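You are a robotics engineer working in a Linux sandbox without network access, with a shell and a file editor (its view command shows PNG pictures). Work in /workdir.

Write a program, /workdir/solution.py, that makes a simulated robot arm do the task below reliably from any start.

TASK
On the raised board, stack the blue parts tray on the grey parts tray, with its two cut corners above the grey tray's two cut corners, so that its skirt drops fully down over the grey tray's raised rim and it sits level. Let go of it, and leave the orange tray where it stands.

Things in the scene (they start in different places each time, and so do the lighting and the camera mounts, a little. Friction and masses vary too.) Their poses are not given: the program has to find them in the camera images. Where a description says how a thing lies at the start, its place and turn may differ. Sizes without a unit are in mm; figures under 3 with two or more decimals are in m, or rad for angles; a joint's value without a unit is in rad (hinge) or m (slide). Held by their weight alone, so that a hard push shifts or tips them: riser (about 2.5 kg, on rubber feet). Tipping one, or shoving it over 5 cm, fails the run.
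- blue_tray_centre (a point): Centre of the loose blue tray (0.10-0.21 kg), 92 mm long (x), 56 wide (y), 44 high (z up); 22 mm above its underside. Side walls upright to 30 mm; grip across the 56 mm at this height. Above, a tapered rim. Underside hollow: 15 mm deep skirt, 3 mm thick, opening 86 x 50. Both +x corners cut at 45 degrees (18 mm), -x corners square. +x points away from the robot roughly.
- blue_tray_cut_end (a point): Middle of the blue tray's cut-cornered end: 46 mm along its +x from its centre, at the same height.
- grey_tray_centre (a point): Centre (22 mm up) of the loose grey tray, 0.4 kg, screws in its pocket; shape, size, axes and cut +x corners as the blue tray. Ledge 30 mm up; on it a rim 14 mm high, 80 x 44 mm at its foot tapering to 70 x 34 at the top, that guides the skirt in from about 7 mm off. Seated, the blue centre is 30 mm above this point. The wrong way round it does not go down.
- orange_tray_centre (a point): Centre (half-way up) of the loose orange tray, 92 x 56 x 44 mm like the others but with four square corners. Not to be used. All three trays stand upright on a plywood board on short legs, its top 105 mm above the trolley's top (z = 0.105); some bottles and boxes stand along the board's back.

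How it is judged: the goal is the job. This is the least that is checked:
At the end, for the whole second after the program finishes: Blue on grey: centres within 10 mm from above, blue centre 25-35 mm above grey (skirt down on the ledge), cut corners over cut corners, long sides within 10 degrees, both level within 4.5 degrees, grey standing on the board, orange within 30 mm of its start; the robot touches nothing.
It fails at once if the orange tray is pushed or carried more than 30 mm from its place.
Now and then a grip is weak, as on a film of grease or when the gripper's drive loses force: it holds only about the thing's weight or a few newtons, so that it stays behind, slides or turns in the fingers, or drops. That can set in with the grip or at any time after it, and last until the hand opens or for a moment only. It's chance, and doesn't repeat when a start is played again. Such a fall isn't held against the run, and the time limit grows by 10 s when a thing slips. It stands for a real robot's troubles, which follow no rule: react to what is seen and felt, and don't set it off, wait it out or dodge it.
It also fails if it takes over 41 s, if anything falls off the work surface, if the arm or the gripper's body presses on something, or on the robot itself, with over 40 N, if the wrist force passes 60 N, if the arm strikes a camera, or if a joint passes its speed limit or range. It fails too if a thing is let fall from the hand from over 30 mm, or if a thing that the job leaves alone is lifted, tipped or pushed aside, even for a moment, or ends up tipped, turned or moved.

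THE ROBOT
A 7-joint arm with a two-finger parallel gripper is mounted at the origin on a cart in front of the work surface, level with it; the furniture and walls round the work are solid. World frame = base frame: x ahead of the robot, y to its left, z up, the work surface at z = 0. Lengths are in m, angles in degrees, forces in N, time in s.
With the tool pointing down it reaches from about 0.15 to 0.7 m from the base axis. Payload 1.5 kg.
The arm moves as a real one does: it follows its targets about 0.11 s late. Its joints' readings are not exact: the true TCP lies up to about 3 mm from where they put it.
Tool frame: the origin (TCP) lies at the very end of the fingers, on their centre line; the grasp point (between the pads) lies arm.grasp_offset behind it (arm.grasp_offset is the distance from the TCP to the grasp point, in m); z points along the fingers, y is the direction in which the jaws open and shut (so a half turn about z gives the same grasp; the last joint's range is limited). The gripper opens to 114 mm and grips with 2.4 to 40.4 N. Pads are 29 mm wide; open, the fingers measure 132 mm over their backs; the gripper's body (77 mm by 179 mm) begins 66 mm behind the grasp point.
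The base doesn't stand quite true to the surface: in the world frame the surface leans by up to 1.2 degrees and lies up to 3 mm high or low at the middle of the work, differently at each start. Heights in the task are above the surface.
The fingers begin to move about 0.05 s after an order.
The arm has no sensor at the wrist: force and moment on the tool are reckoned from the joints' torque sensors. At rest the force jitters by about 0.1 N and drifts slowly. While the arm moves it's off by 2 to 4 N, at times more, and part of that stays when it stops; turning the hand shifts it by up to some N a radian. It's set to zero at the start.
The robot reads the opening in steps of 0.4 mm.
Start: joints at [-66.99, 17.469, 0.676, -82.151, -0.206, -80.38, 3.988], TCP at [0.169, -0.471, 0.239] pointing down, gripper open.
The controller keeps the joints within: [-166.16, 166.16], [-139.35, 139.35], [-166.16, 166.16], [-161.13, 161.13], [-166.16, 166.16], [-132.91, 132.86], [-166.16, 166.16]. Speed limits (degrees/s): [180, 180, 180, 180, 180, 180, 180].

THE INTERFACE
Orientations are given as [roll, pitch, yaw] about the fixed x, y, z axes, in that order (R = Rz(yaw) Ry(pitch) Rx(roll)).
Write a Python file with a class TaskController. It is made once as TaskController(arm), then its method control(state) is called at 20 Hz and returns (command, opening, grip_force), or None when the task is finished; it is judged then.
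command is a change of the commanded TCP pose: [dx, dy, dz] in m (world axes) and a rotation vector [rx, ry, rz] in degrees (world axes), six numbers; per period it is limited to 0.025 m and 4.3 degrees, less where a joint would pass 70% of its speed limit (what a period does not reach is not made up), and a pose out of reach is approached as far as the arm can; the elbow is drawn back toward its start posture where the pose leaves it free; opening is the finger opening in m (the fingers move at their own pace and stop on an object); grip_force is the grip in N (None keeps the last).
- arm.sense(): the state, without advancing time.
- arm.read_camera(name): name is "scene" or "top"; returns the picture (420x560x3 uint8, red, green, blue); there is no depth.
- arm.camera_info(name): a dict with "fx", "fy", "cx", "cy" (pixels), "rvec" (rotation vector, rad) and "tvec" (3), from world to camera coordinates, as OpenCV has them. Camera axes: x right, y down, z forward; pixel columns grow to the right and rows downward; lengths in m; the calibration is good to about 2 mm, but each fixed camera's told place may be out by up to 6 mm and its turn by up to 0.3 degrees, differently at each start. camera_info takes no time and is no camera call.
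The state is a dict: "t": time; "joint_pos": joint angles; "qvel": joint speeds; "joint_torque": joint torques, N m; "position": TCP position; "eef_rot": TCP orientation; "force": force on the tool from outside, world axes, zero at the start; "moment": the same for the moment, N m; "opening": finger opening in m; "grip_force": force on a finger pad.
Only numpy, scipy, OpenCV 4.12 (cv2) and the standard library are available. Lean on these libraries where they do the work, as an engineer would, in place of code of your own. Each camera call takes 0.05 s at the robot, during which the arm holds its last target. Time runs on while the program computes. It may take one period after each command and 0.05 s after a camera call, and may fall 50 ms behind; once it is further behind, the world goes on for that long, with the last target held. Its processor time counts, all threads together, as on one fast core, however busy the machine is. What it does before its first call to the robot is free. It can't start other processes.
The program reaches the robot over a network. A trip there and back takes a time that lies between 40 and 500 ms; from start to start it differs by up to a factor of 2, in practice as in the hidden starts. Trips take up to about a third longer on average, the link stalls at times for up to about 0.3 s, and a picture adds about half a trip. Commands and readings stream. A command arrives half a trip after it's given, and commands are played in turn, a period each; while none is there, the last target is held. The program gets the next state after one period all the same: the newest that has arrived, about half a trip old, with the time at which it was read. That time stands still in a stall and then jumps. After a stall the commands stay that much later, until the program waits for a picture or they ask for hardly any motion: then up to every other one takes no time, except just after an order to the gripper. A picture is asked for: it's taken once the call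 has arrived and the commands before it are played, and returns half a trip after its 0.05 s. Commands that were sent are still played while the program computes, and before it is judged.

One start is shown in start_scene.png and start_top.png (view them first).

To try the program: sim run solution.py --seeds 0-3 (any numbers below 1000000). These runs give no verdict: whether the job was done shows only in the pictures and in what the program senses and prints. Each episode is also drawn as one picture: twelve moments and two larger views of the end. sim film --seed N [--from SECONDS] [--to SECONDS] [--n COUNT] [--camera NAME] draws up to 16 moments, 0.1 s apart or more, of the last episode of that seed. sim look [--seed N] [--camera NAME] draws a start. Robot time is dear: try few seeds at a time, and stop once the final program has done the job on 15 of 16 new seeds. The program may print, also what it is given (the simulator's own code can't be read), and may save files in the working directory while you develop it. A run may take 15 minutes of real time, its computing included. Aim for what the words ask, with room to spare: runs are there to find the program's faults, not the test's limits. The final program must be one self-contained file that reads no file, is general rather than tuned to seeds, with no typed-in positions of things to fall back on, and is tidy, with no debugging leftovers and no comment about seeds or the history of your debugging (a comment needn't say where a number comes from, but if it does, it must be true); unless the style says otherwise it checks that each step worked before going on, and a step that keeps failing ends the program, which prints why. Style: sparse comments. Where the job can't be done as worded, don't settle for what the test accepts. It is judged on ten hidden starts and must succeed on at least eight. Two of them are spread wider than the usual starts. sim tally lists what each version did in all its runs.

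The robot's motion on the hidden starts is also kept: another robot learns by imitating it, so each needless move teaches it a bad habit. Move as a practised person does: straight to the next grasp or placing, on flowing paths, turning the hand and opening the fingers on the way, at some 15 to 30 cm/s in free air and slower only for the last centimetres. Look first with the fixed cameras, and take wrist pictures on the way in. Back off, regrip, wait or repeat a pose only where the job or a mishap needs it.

View /workdir/start_scene.png

View /workdir/start_top.png

```bash
cd /workdir; ls -la; sim --help; sim run --help; sim look --help; sim film --help; nproc; python3 -V
```

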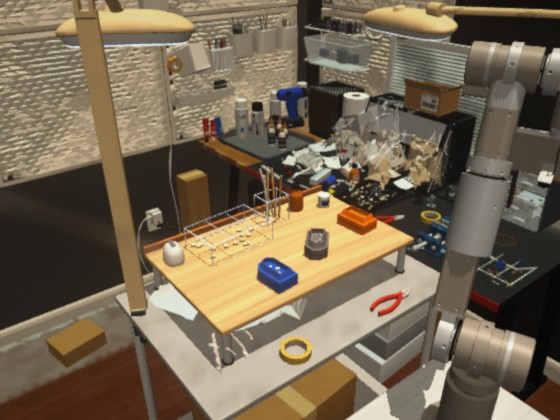

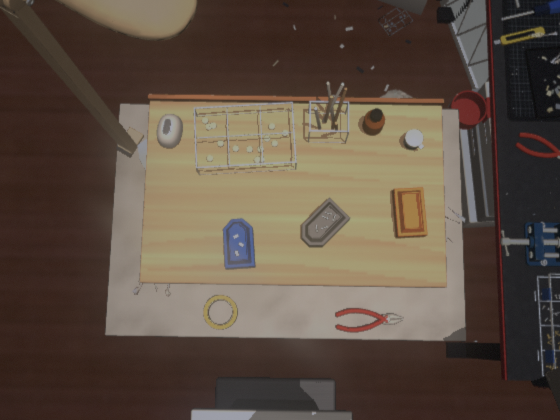

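```text
total 656
drwxr-xr-x  3 agent agent   4096 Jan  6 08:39 .
drwxr-xr-x 23 root  root    4096 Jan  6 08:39 ..
drwxr-xr-x  2 agent agent   4096 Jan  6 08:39 pics
-rw-r--r--  1 agent agent 381862 Jan  1  1970 start_scene.png
-rw-r--r--  1 agent agent 270491 Jan  1  1970 start_top.png
usage: sim [-h] {run,look,film,tally} ...

positional arguments:
  {run,look,film,tally}

options:
  -h, --help            show this help message and exit
usage: sim run [-h] [--seeds SEEDS] [--film] program

positional arguments:
  program

options:
  -h, --help     show this help message and exit
  --seeds SEEDS
  --film
usage: sim look [-h] [--seed SEED] [--camera CAMERA]

options:
  -h, --help       show this help message and exit
  --seed SEED
  --camera CAMERA
usage: sim film [-h] [--seed SEED] [--from START] [--to STOP] [--n N]
                [--camera CAMERA]

options:
  -h, --help       show this help message and exit
  --seed SEED
  --from START
  --to STOP
  --n N
  --camera CAMERA
4
Python 3.13.15
```

```bash
cd /workdir; mkdir -p data; cat > probe.py <<'E'
import numpy as np, pickle, os, time
class TaskController:
    def __init__(s, arm):
        s.arm=arm
    def control(s, st):
        a=s.arm
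        d={'st':st,'go':a.grasp_offset}
        for n in ('top','scene'):
            d[n]=a.read_camera(n); d[n+'_info']=a.camera_info(n); print(a.sense()['t'])
        print(st, a.grasp_offset, d['top_info'], d['scene_info'], [x for x in dir(a) if x[0]!='_'])
        k=len(os.listdir('data'))
        pickle.dump(d,open('data/%03d.pkl'%k,'wb'))
        return None
E
time sim run probe.py --seeds 0-1; ls data pics; sim look --seed 2; ls pics
```

```text
seed 0: ran (1.57 s)
  peaks (forces smoothed over 0.04 s; joint_speed as a share of its limit): {'wrist_N': 0.25, 'joint_speed': 0.01}
  printed:
    0.1167
    0.25
    {'t': 0.0, 'joint_pos': array([-6.69008268e+01,  1.74703097e+01,  8.33294173e-01, -8.24333433e+01,
            6.37333719e-02, -8.02826542e+01,  3.90571139e+00]), 'qvel': array([ 0.32494459, -0.04810412, -0.03684561, -0.04599734, -0.39099294,
            0.07540628,  0.24697835]), 'joint_torque': array([ -0.10614108, -19.78102531,  -0.50527464,   8.29364871,
            -0.42454157,  -0.2470347 ,   0.02968746]), 'position': array([ 0.171343  , -0.46832948,  0.23648007]), 'eef_rot': array([-179.70036012,    0.20551014,  -70.02159497]), 'force': array([0., 0., 0.]), 'moment': array([-0.0026872 , -0.00173818, -0.00404198]), 'grip_force': 0.0, 'opening': 0.11424000000000001} 0.0115 {'fx': 703.4647821879464, 'fy': 703.4647821879464, 'cx': 284.53785989826986, 'cy': 196.3252534906519, 'rvec': array([ 2.09968946, -2.11098377,  0.21395494]), 'tvec': array([-0.00866688,  0.59501048,  1.35673943])} {'fx': 510.1993043529594, 'fy': 510.1993043529594, 'cx': 279.2701697668847, 'cy': 218.8829125324594, 'rvec': array([ 0.99390177, -2.18526629,  1.22322548]), 'tvec': array([0.31755614, 0.3545713 , 0.93118335])} ['PlanningError', 'camera_info', 'grasp_offset', 'read_camera', 'sense']
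seed 1: ran (1.62 s)
  peaks (forces smoothed over 0.04 s; joint_speed as a share of its limit): {'wrist_N': 0.47, 'joint_speed': 0.01}
  printed:
    0.125
    0.2917
    {'t': 0.0, 'joint_pos': array([-6.71013872e+01,  1.74704280e+01,  8.27915931e-01, -8.21625066e+01,
            7.32513840e-02, -8.02134677e+01,  3.89626983e+00]), 'qvel': array([-0.41802196, -0.07283785,  0.05318879, -0.01128377,  0.08727946,
            0.23883753,  0.47485173]), 'joint_torque': array([ 2.61615181e-01, -1.99093753e+01, -3.95544061e-01,  1.06960515e+01,
           -3.74710549e-01,  7.47715699e-03,  3.08445193e-02]), 'position': array([ 0.17058125, -0.47092612,  0.23820735]), 'eef_rot': array([-1.79669429e+02, -1.33092618e-01, -7.02210004e+01]), 'force': array([0., 0., 0.]), 'moment': array([ 0.00398866, -0.00912588,  0.00269998]), 'grip_force': 0.0, 'opening': 0.11424000000000001} 0.0115 {'fx': 703.4647821879464, 'fy': 703.4647821879464, 'cx': 284.53785989826986, 'cy': 196.3252534906519, 'rvec': array([ 2.11483857, -2.15437243,  0.19010307]), 'tvec': array([-0.01812124,  0.56199855,  1.37228133])} {'fx': 510.1993043529594, 'fy': 510.1993043529594, 'cx': 279.2701697668847, 'cy': 218.8829125324594, 'rvec': array([ 1.0641575 , -2.16595174,  1.232247  ]), 'tvec': array([0.35037179, 0.37429022, 0.92680926])} ['PlanningError', 'camera_info', 'grasp_offset', 'read_camera', 'sense']
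2 run
data:
000.pkl
001.pkl

pics:
picture: /workdir/pics/look_1.png
look_1.png

real	0m7.463s
user	0m0.026s
sys	0m0.004s
```

```bash
cd /workdir; sim run probe.py --seeds 2-11 | grep -v -e '^  ' ; cat > v.py <<'E'
import pickle,cv2,numpy as np,glob
rows=[]
for f in sorted(glob.glob('data/*.pkl')):
    d=pickle.load(open(f,'rb'))
    for n in ('top','scene'):
        i=d[n+'_info'];R=cv2.Rodrigues(i['rvec'])[0];print(n,(-R.T@i['tvec']).round(3),end=' ')
    print()
    rows.append(np.hstack([d['top'][80:340,90:490],d['scene'][130:390,80:480]]))
cv2.imwrite('a.png',np.vstack([np.hstack(rows[i:i+2]) for i in range(0,12,2)])[...,::-1])
E
python3 v.py
```

View /workdir/a.png

```text
seed 2: ran (1.65 s)
seed 3: ran (1.64 s)
seed 4: ran (1.62 s)
seed 5: ran (1.58 s)
seed 6: ran (1.58 s)
seed 7: ran (1.57 s)
seed 8: ran (1.57 s)
seed 9: ran (1.54 s)
seed 10: ran (1.58 s)
seed 11: ran (1.57 s)
10 run
top [ 0.319 -0.017  1.448] scene [-0.258  0.651  0.795] 
top [ 0.296 -0.024  1.451] scene [-0.287  0.623  0.79 ] 
top [ 0.276 -0.047  1.471] scene [-0.295  0.62   0.794] 
top [ 0.268 -0.035  1.46 ] scene [-0.298  0.638  0.777] 
top [ 0.315 -0.016  1.447] scene [-0.266  0.656  0.814] 
top [ 0.273 -0.046  1.47 ] scene [-0.28   0.646  0.792] 
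top [ 0.301 -0.044  1.478] scene [-0.258  0.656  0.821] 
top [ 0.283 -0.033  1.44 ] scene [-0.308  0.625  0.78 ] 
top [ 0.281 -0.012  1.464] scene [-0.296  0.652  0.804] 
top [ 0.289 -0.015  1.471] scene [-0.28   0.669  0.786] 
top [ 0.305 -0.036  1.48 ] scene [-0.29   0.647  0.797] 
top [ 0.262 -0.013  1.437] scene [-0.306  0.66   0.786]
```

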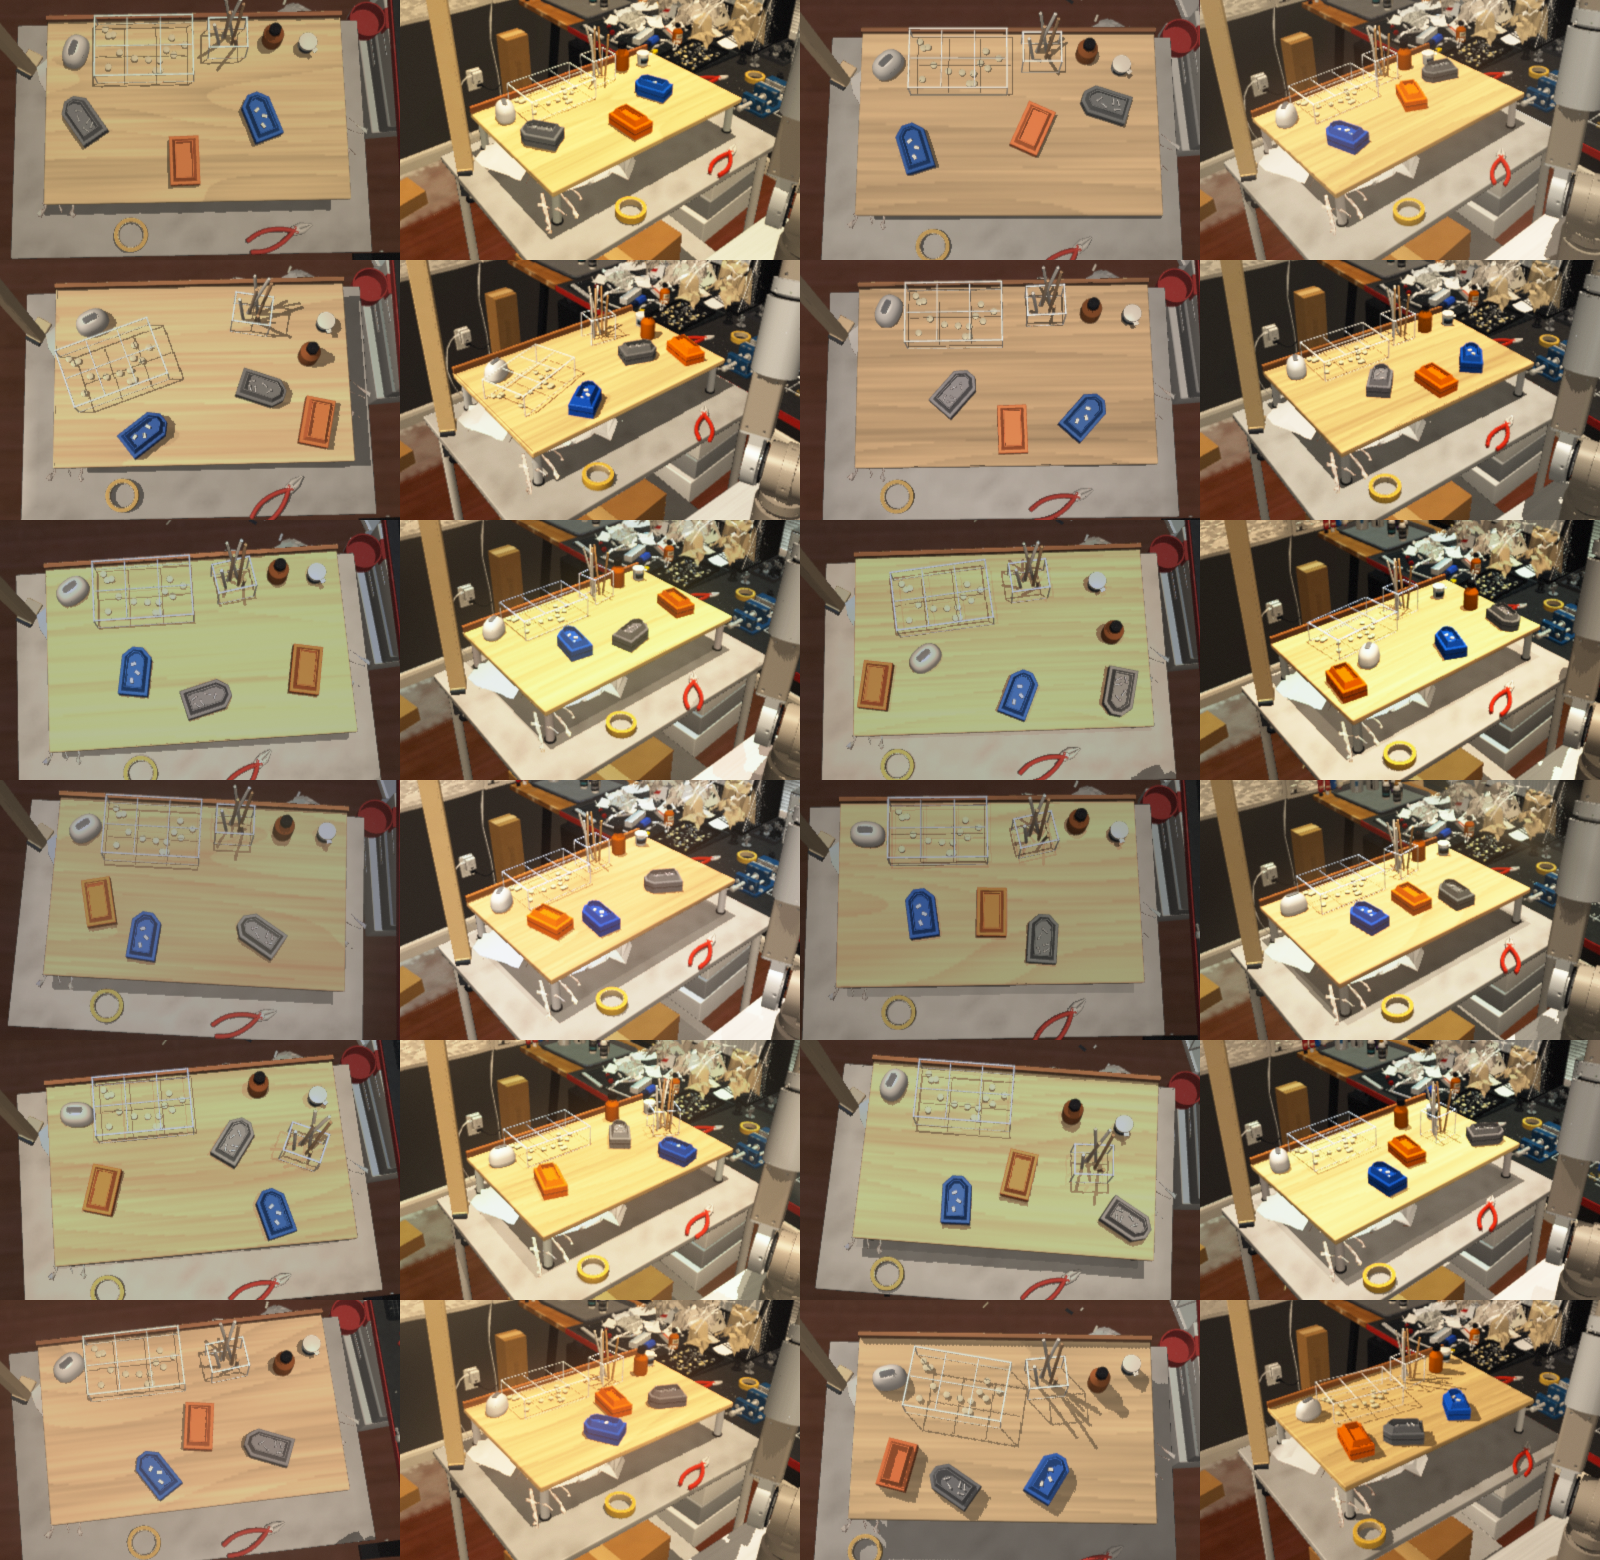

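```bash
cd /workdir; cat > v.py <<'E'
import pickle,cv2,numpy as np,glob
fs=sorted(glob.glob('data/*.pkl'))
def c(k,n,x,y):
    d=pickle.load(open(fs[k],'rb'));return cv2.resize(d[n][y-36:y+36,x-36:x+36],None,fx=5.5,fy=5.5,interpolation=cv2.INTER_CUBIC)
r=[[c(0,'top',175,200),c(0,'top',352,197),c(0,'scene',222,264),c(0,'scene',333,218)],
[c(2,'top',352,208),c(2,'top',233,255),c(2,'scene',317,220),c(2,'scene',265,268)],
[c(11,'top',245,268),c(11,'top',337,258),c(11,'scene',284,262),c(11,'scene',336,235)],
[c(6,'top',352,236),c(6,'top',233,236),c(6,'scene',343,230),c(6,'scene',281,267)]]
cv2.imwrite('a.png',np.vstack([np.hstack(x) for x in r])[...,::-1])
E
python3 v.py
```

View /workdir/a.png

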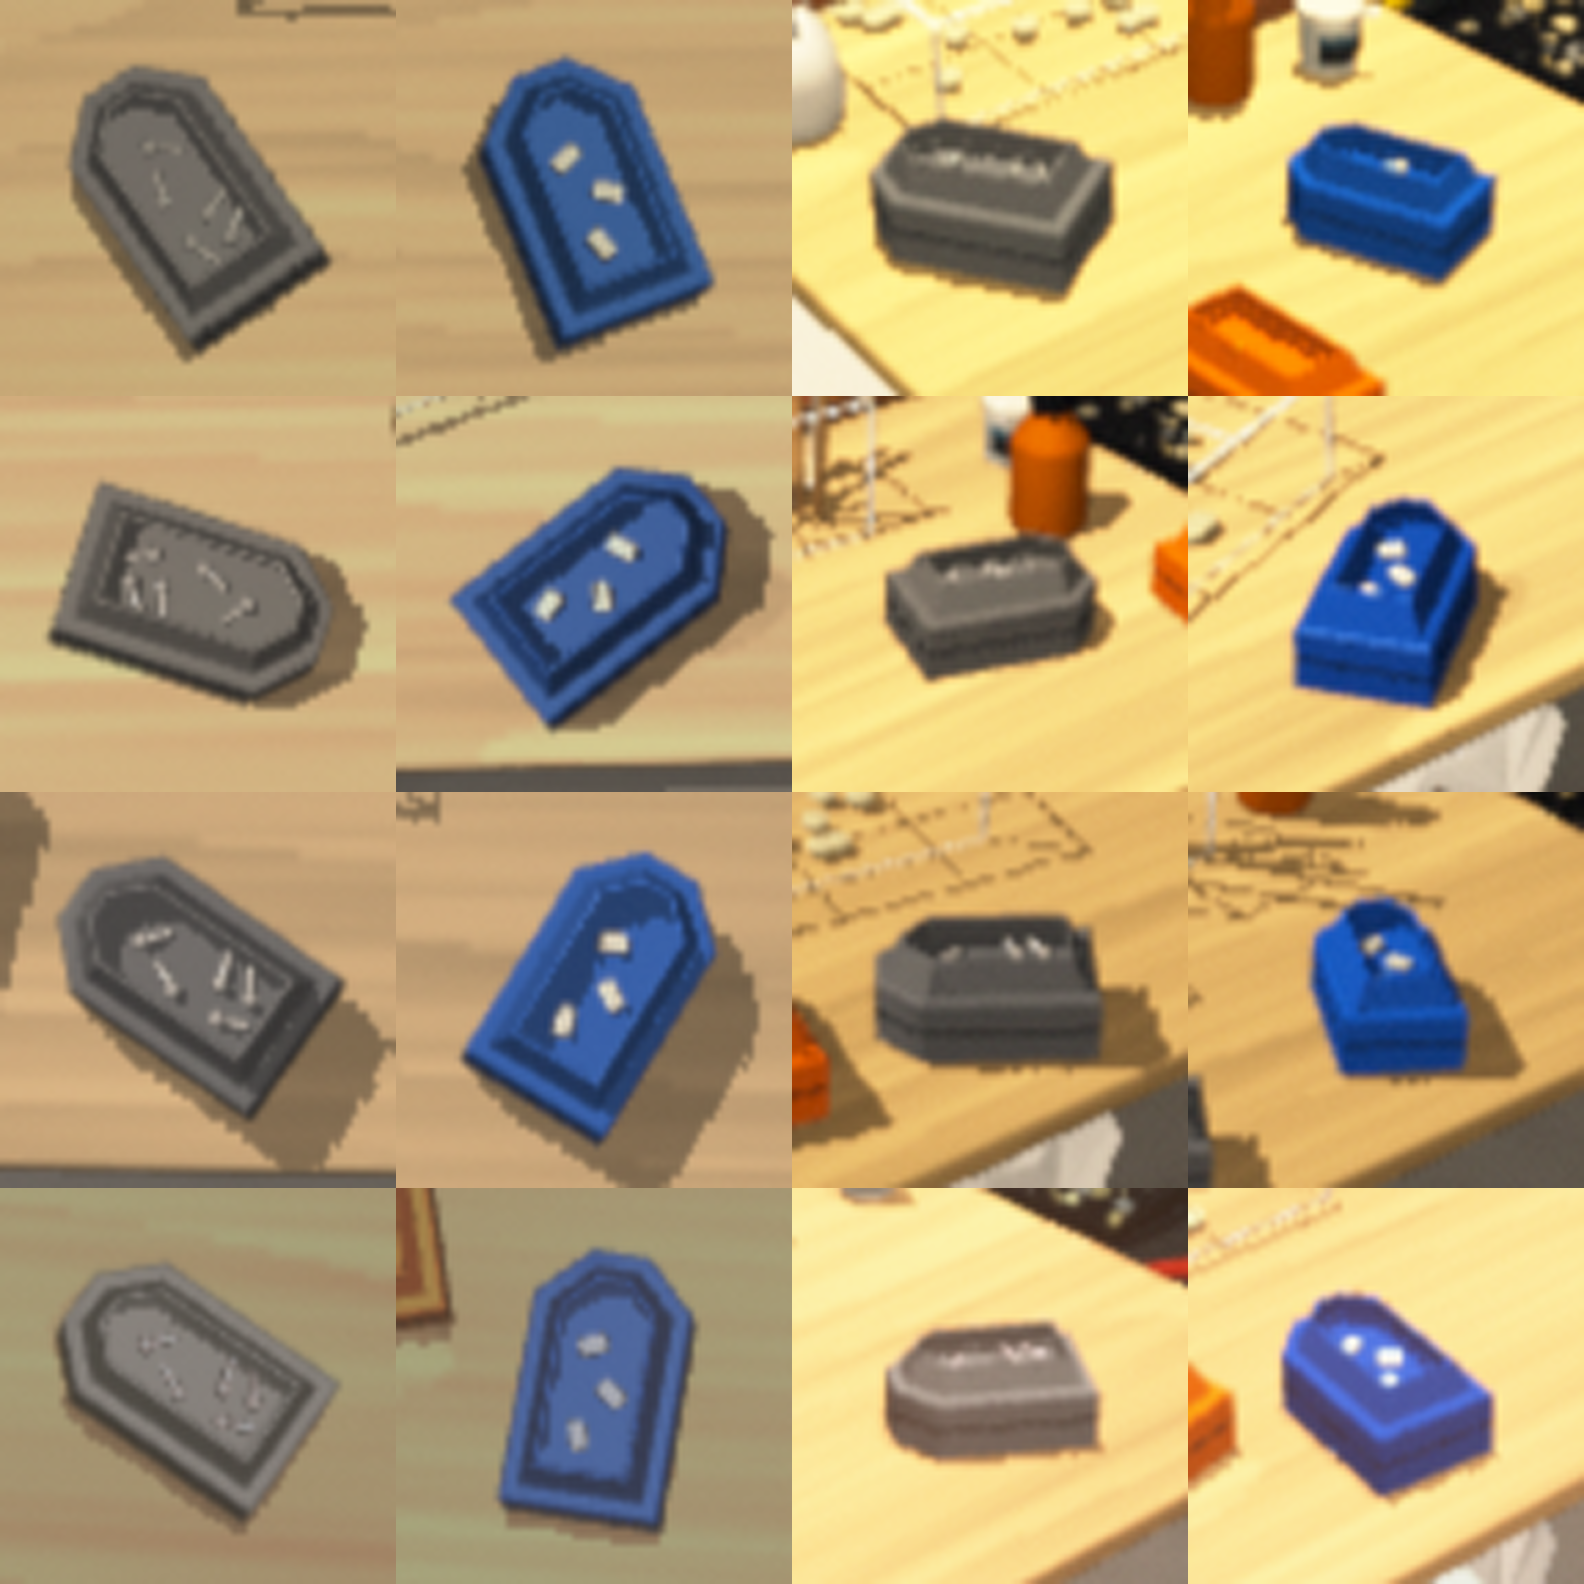

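```bash
cd /workdir; for s in $(seq 12 47); do sim look --seed $s --camera top; done | tail -2; python3 -c "
import cv2,numpy as np
print(cv2.imread('pics/look_1.png').shape,cv2.imread('pics/look_2.png').shape)
ims=[cv2.imread('pics/look_%d.png'%k) for k in range(2,38)]
ims=[cv2.resize(i,(560,420))[70:320,110:480] for i in ims]
cv2.imwrite('a.png',np.vstack([np.hstack(ims[i:i+5]) for i in range(0,35,5)]))"
```

View /workdir/a.png

```text
picture: /workdir/pics/look_36.png
picture: /workdir/pics/look_37.png
(420, 560, 3) (420, 560, 3)
```

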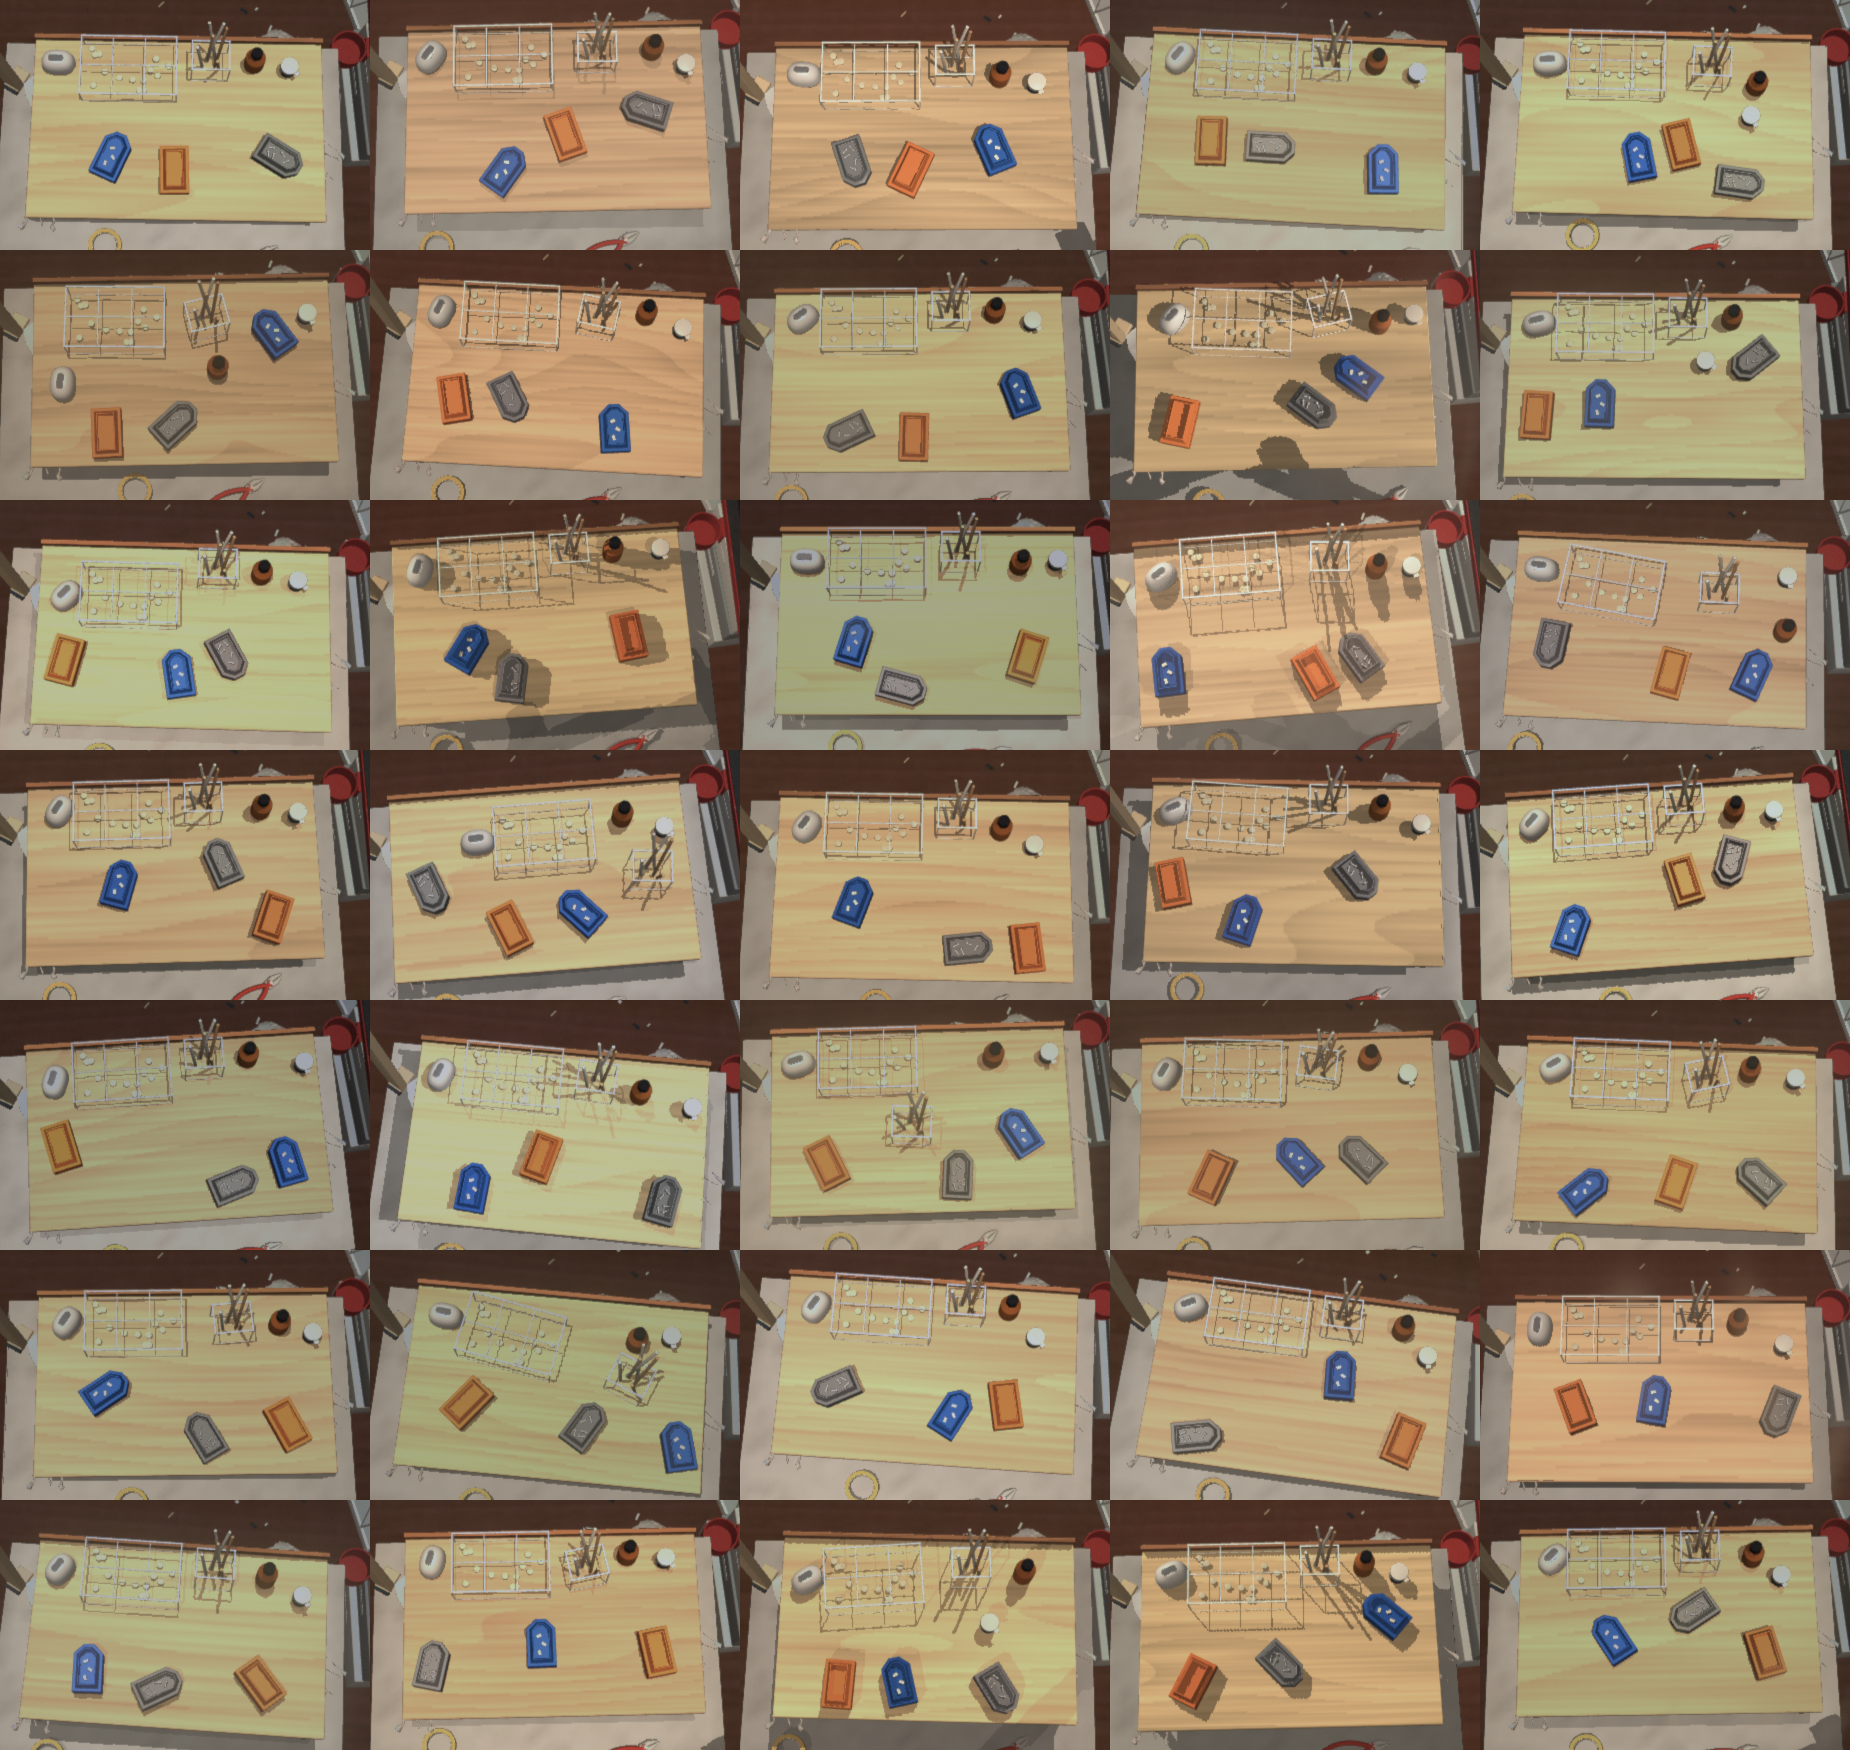

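```bash
cd /workdir; sim run probe.py --seeds 17,20,21,23,25,28,33,34,35,38,44,45 | grep -v -e '^  ' ; cat > v.py <<'E'
import pickle,cv2,numpy as np,glob
fs=sorted(glob.glob('data/*.pkl'))
rows=[]
for k in (9,17,19,21):
    d=pickle.load(open(fs[k],'rb'))
    rows.append(cv2.resize(np.hstack([d['top'][100:280,230:480],d['scene'][130:310,190:440]]),None,fx=3,fy=3,interpolation=cv2.INTER_CUBIC))
cv2.imwrite('a.png',np.vstack(rows)[...,::-1])
E
python3 v.py
```

View /workdir/a.png

```text
seed 17: ran (1.58 s)
seed 20: ran (1.55 s)
seed 21: ran (1.62 s)
seed 23: ran (1.6 s)
seed 25: ran (1.65 s)
seed 28: ran (1.53 s)
seed 33: ran (1.62 s)
seed 34: ran (1.54 s)
seed 35: ran (1.6 s)
seed 38: ran (1.62 s)
seed 44: ran (1.59 s)
seed 45: ran (1.59 s)
12 run
```

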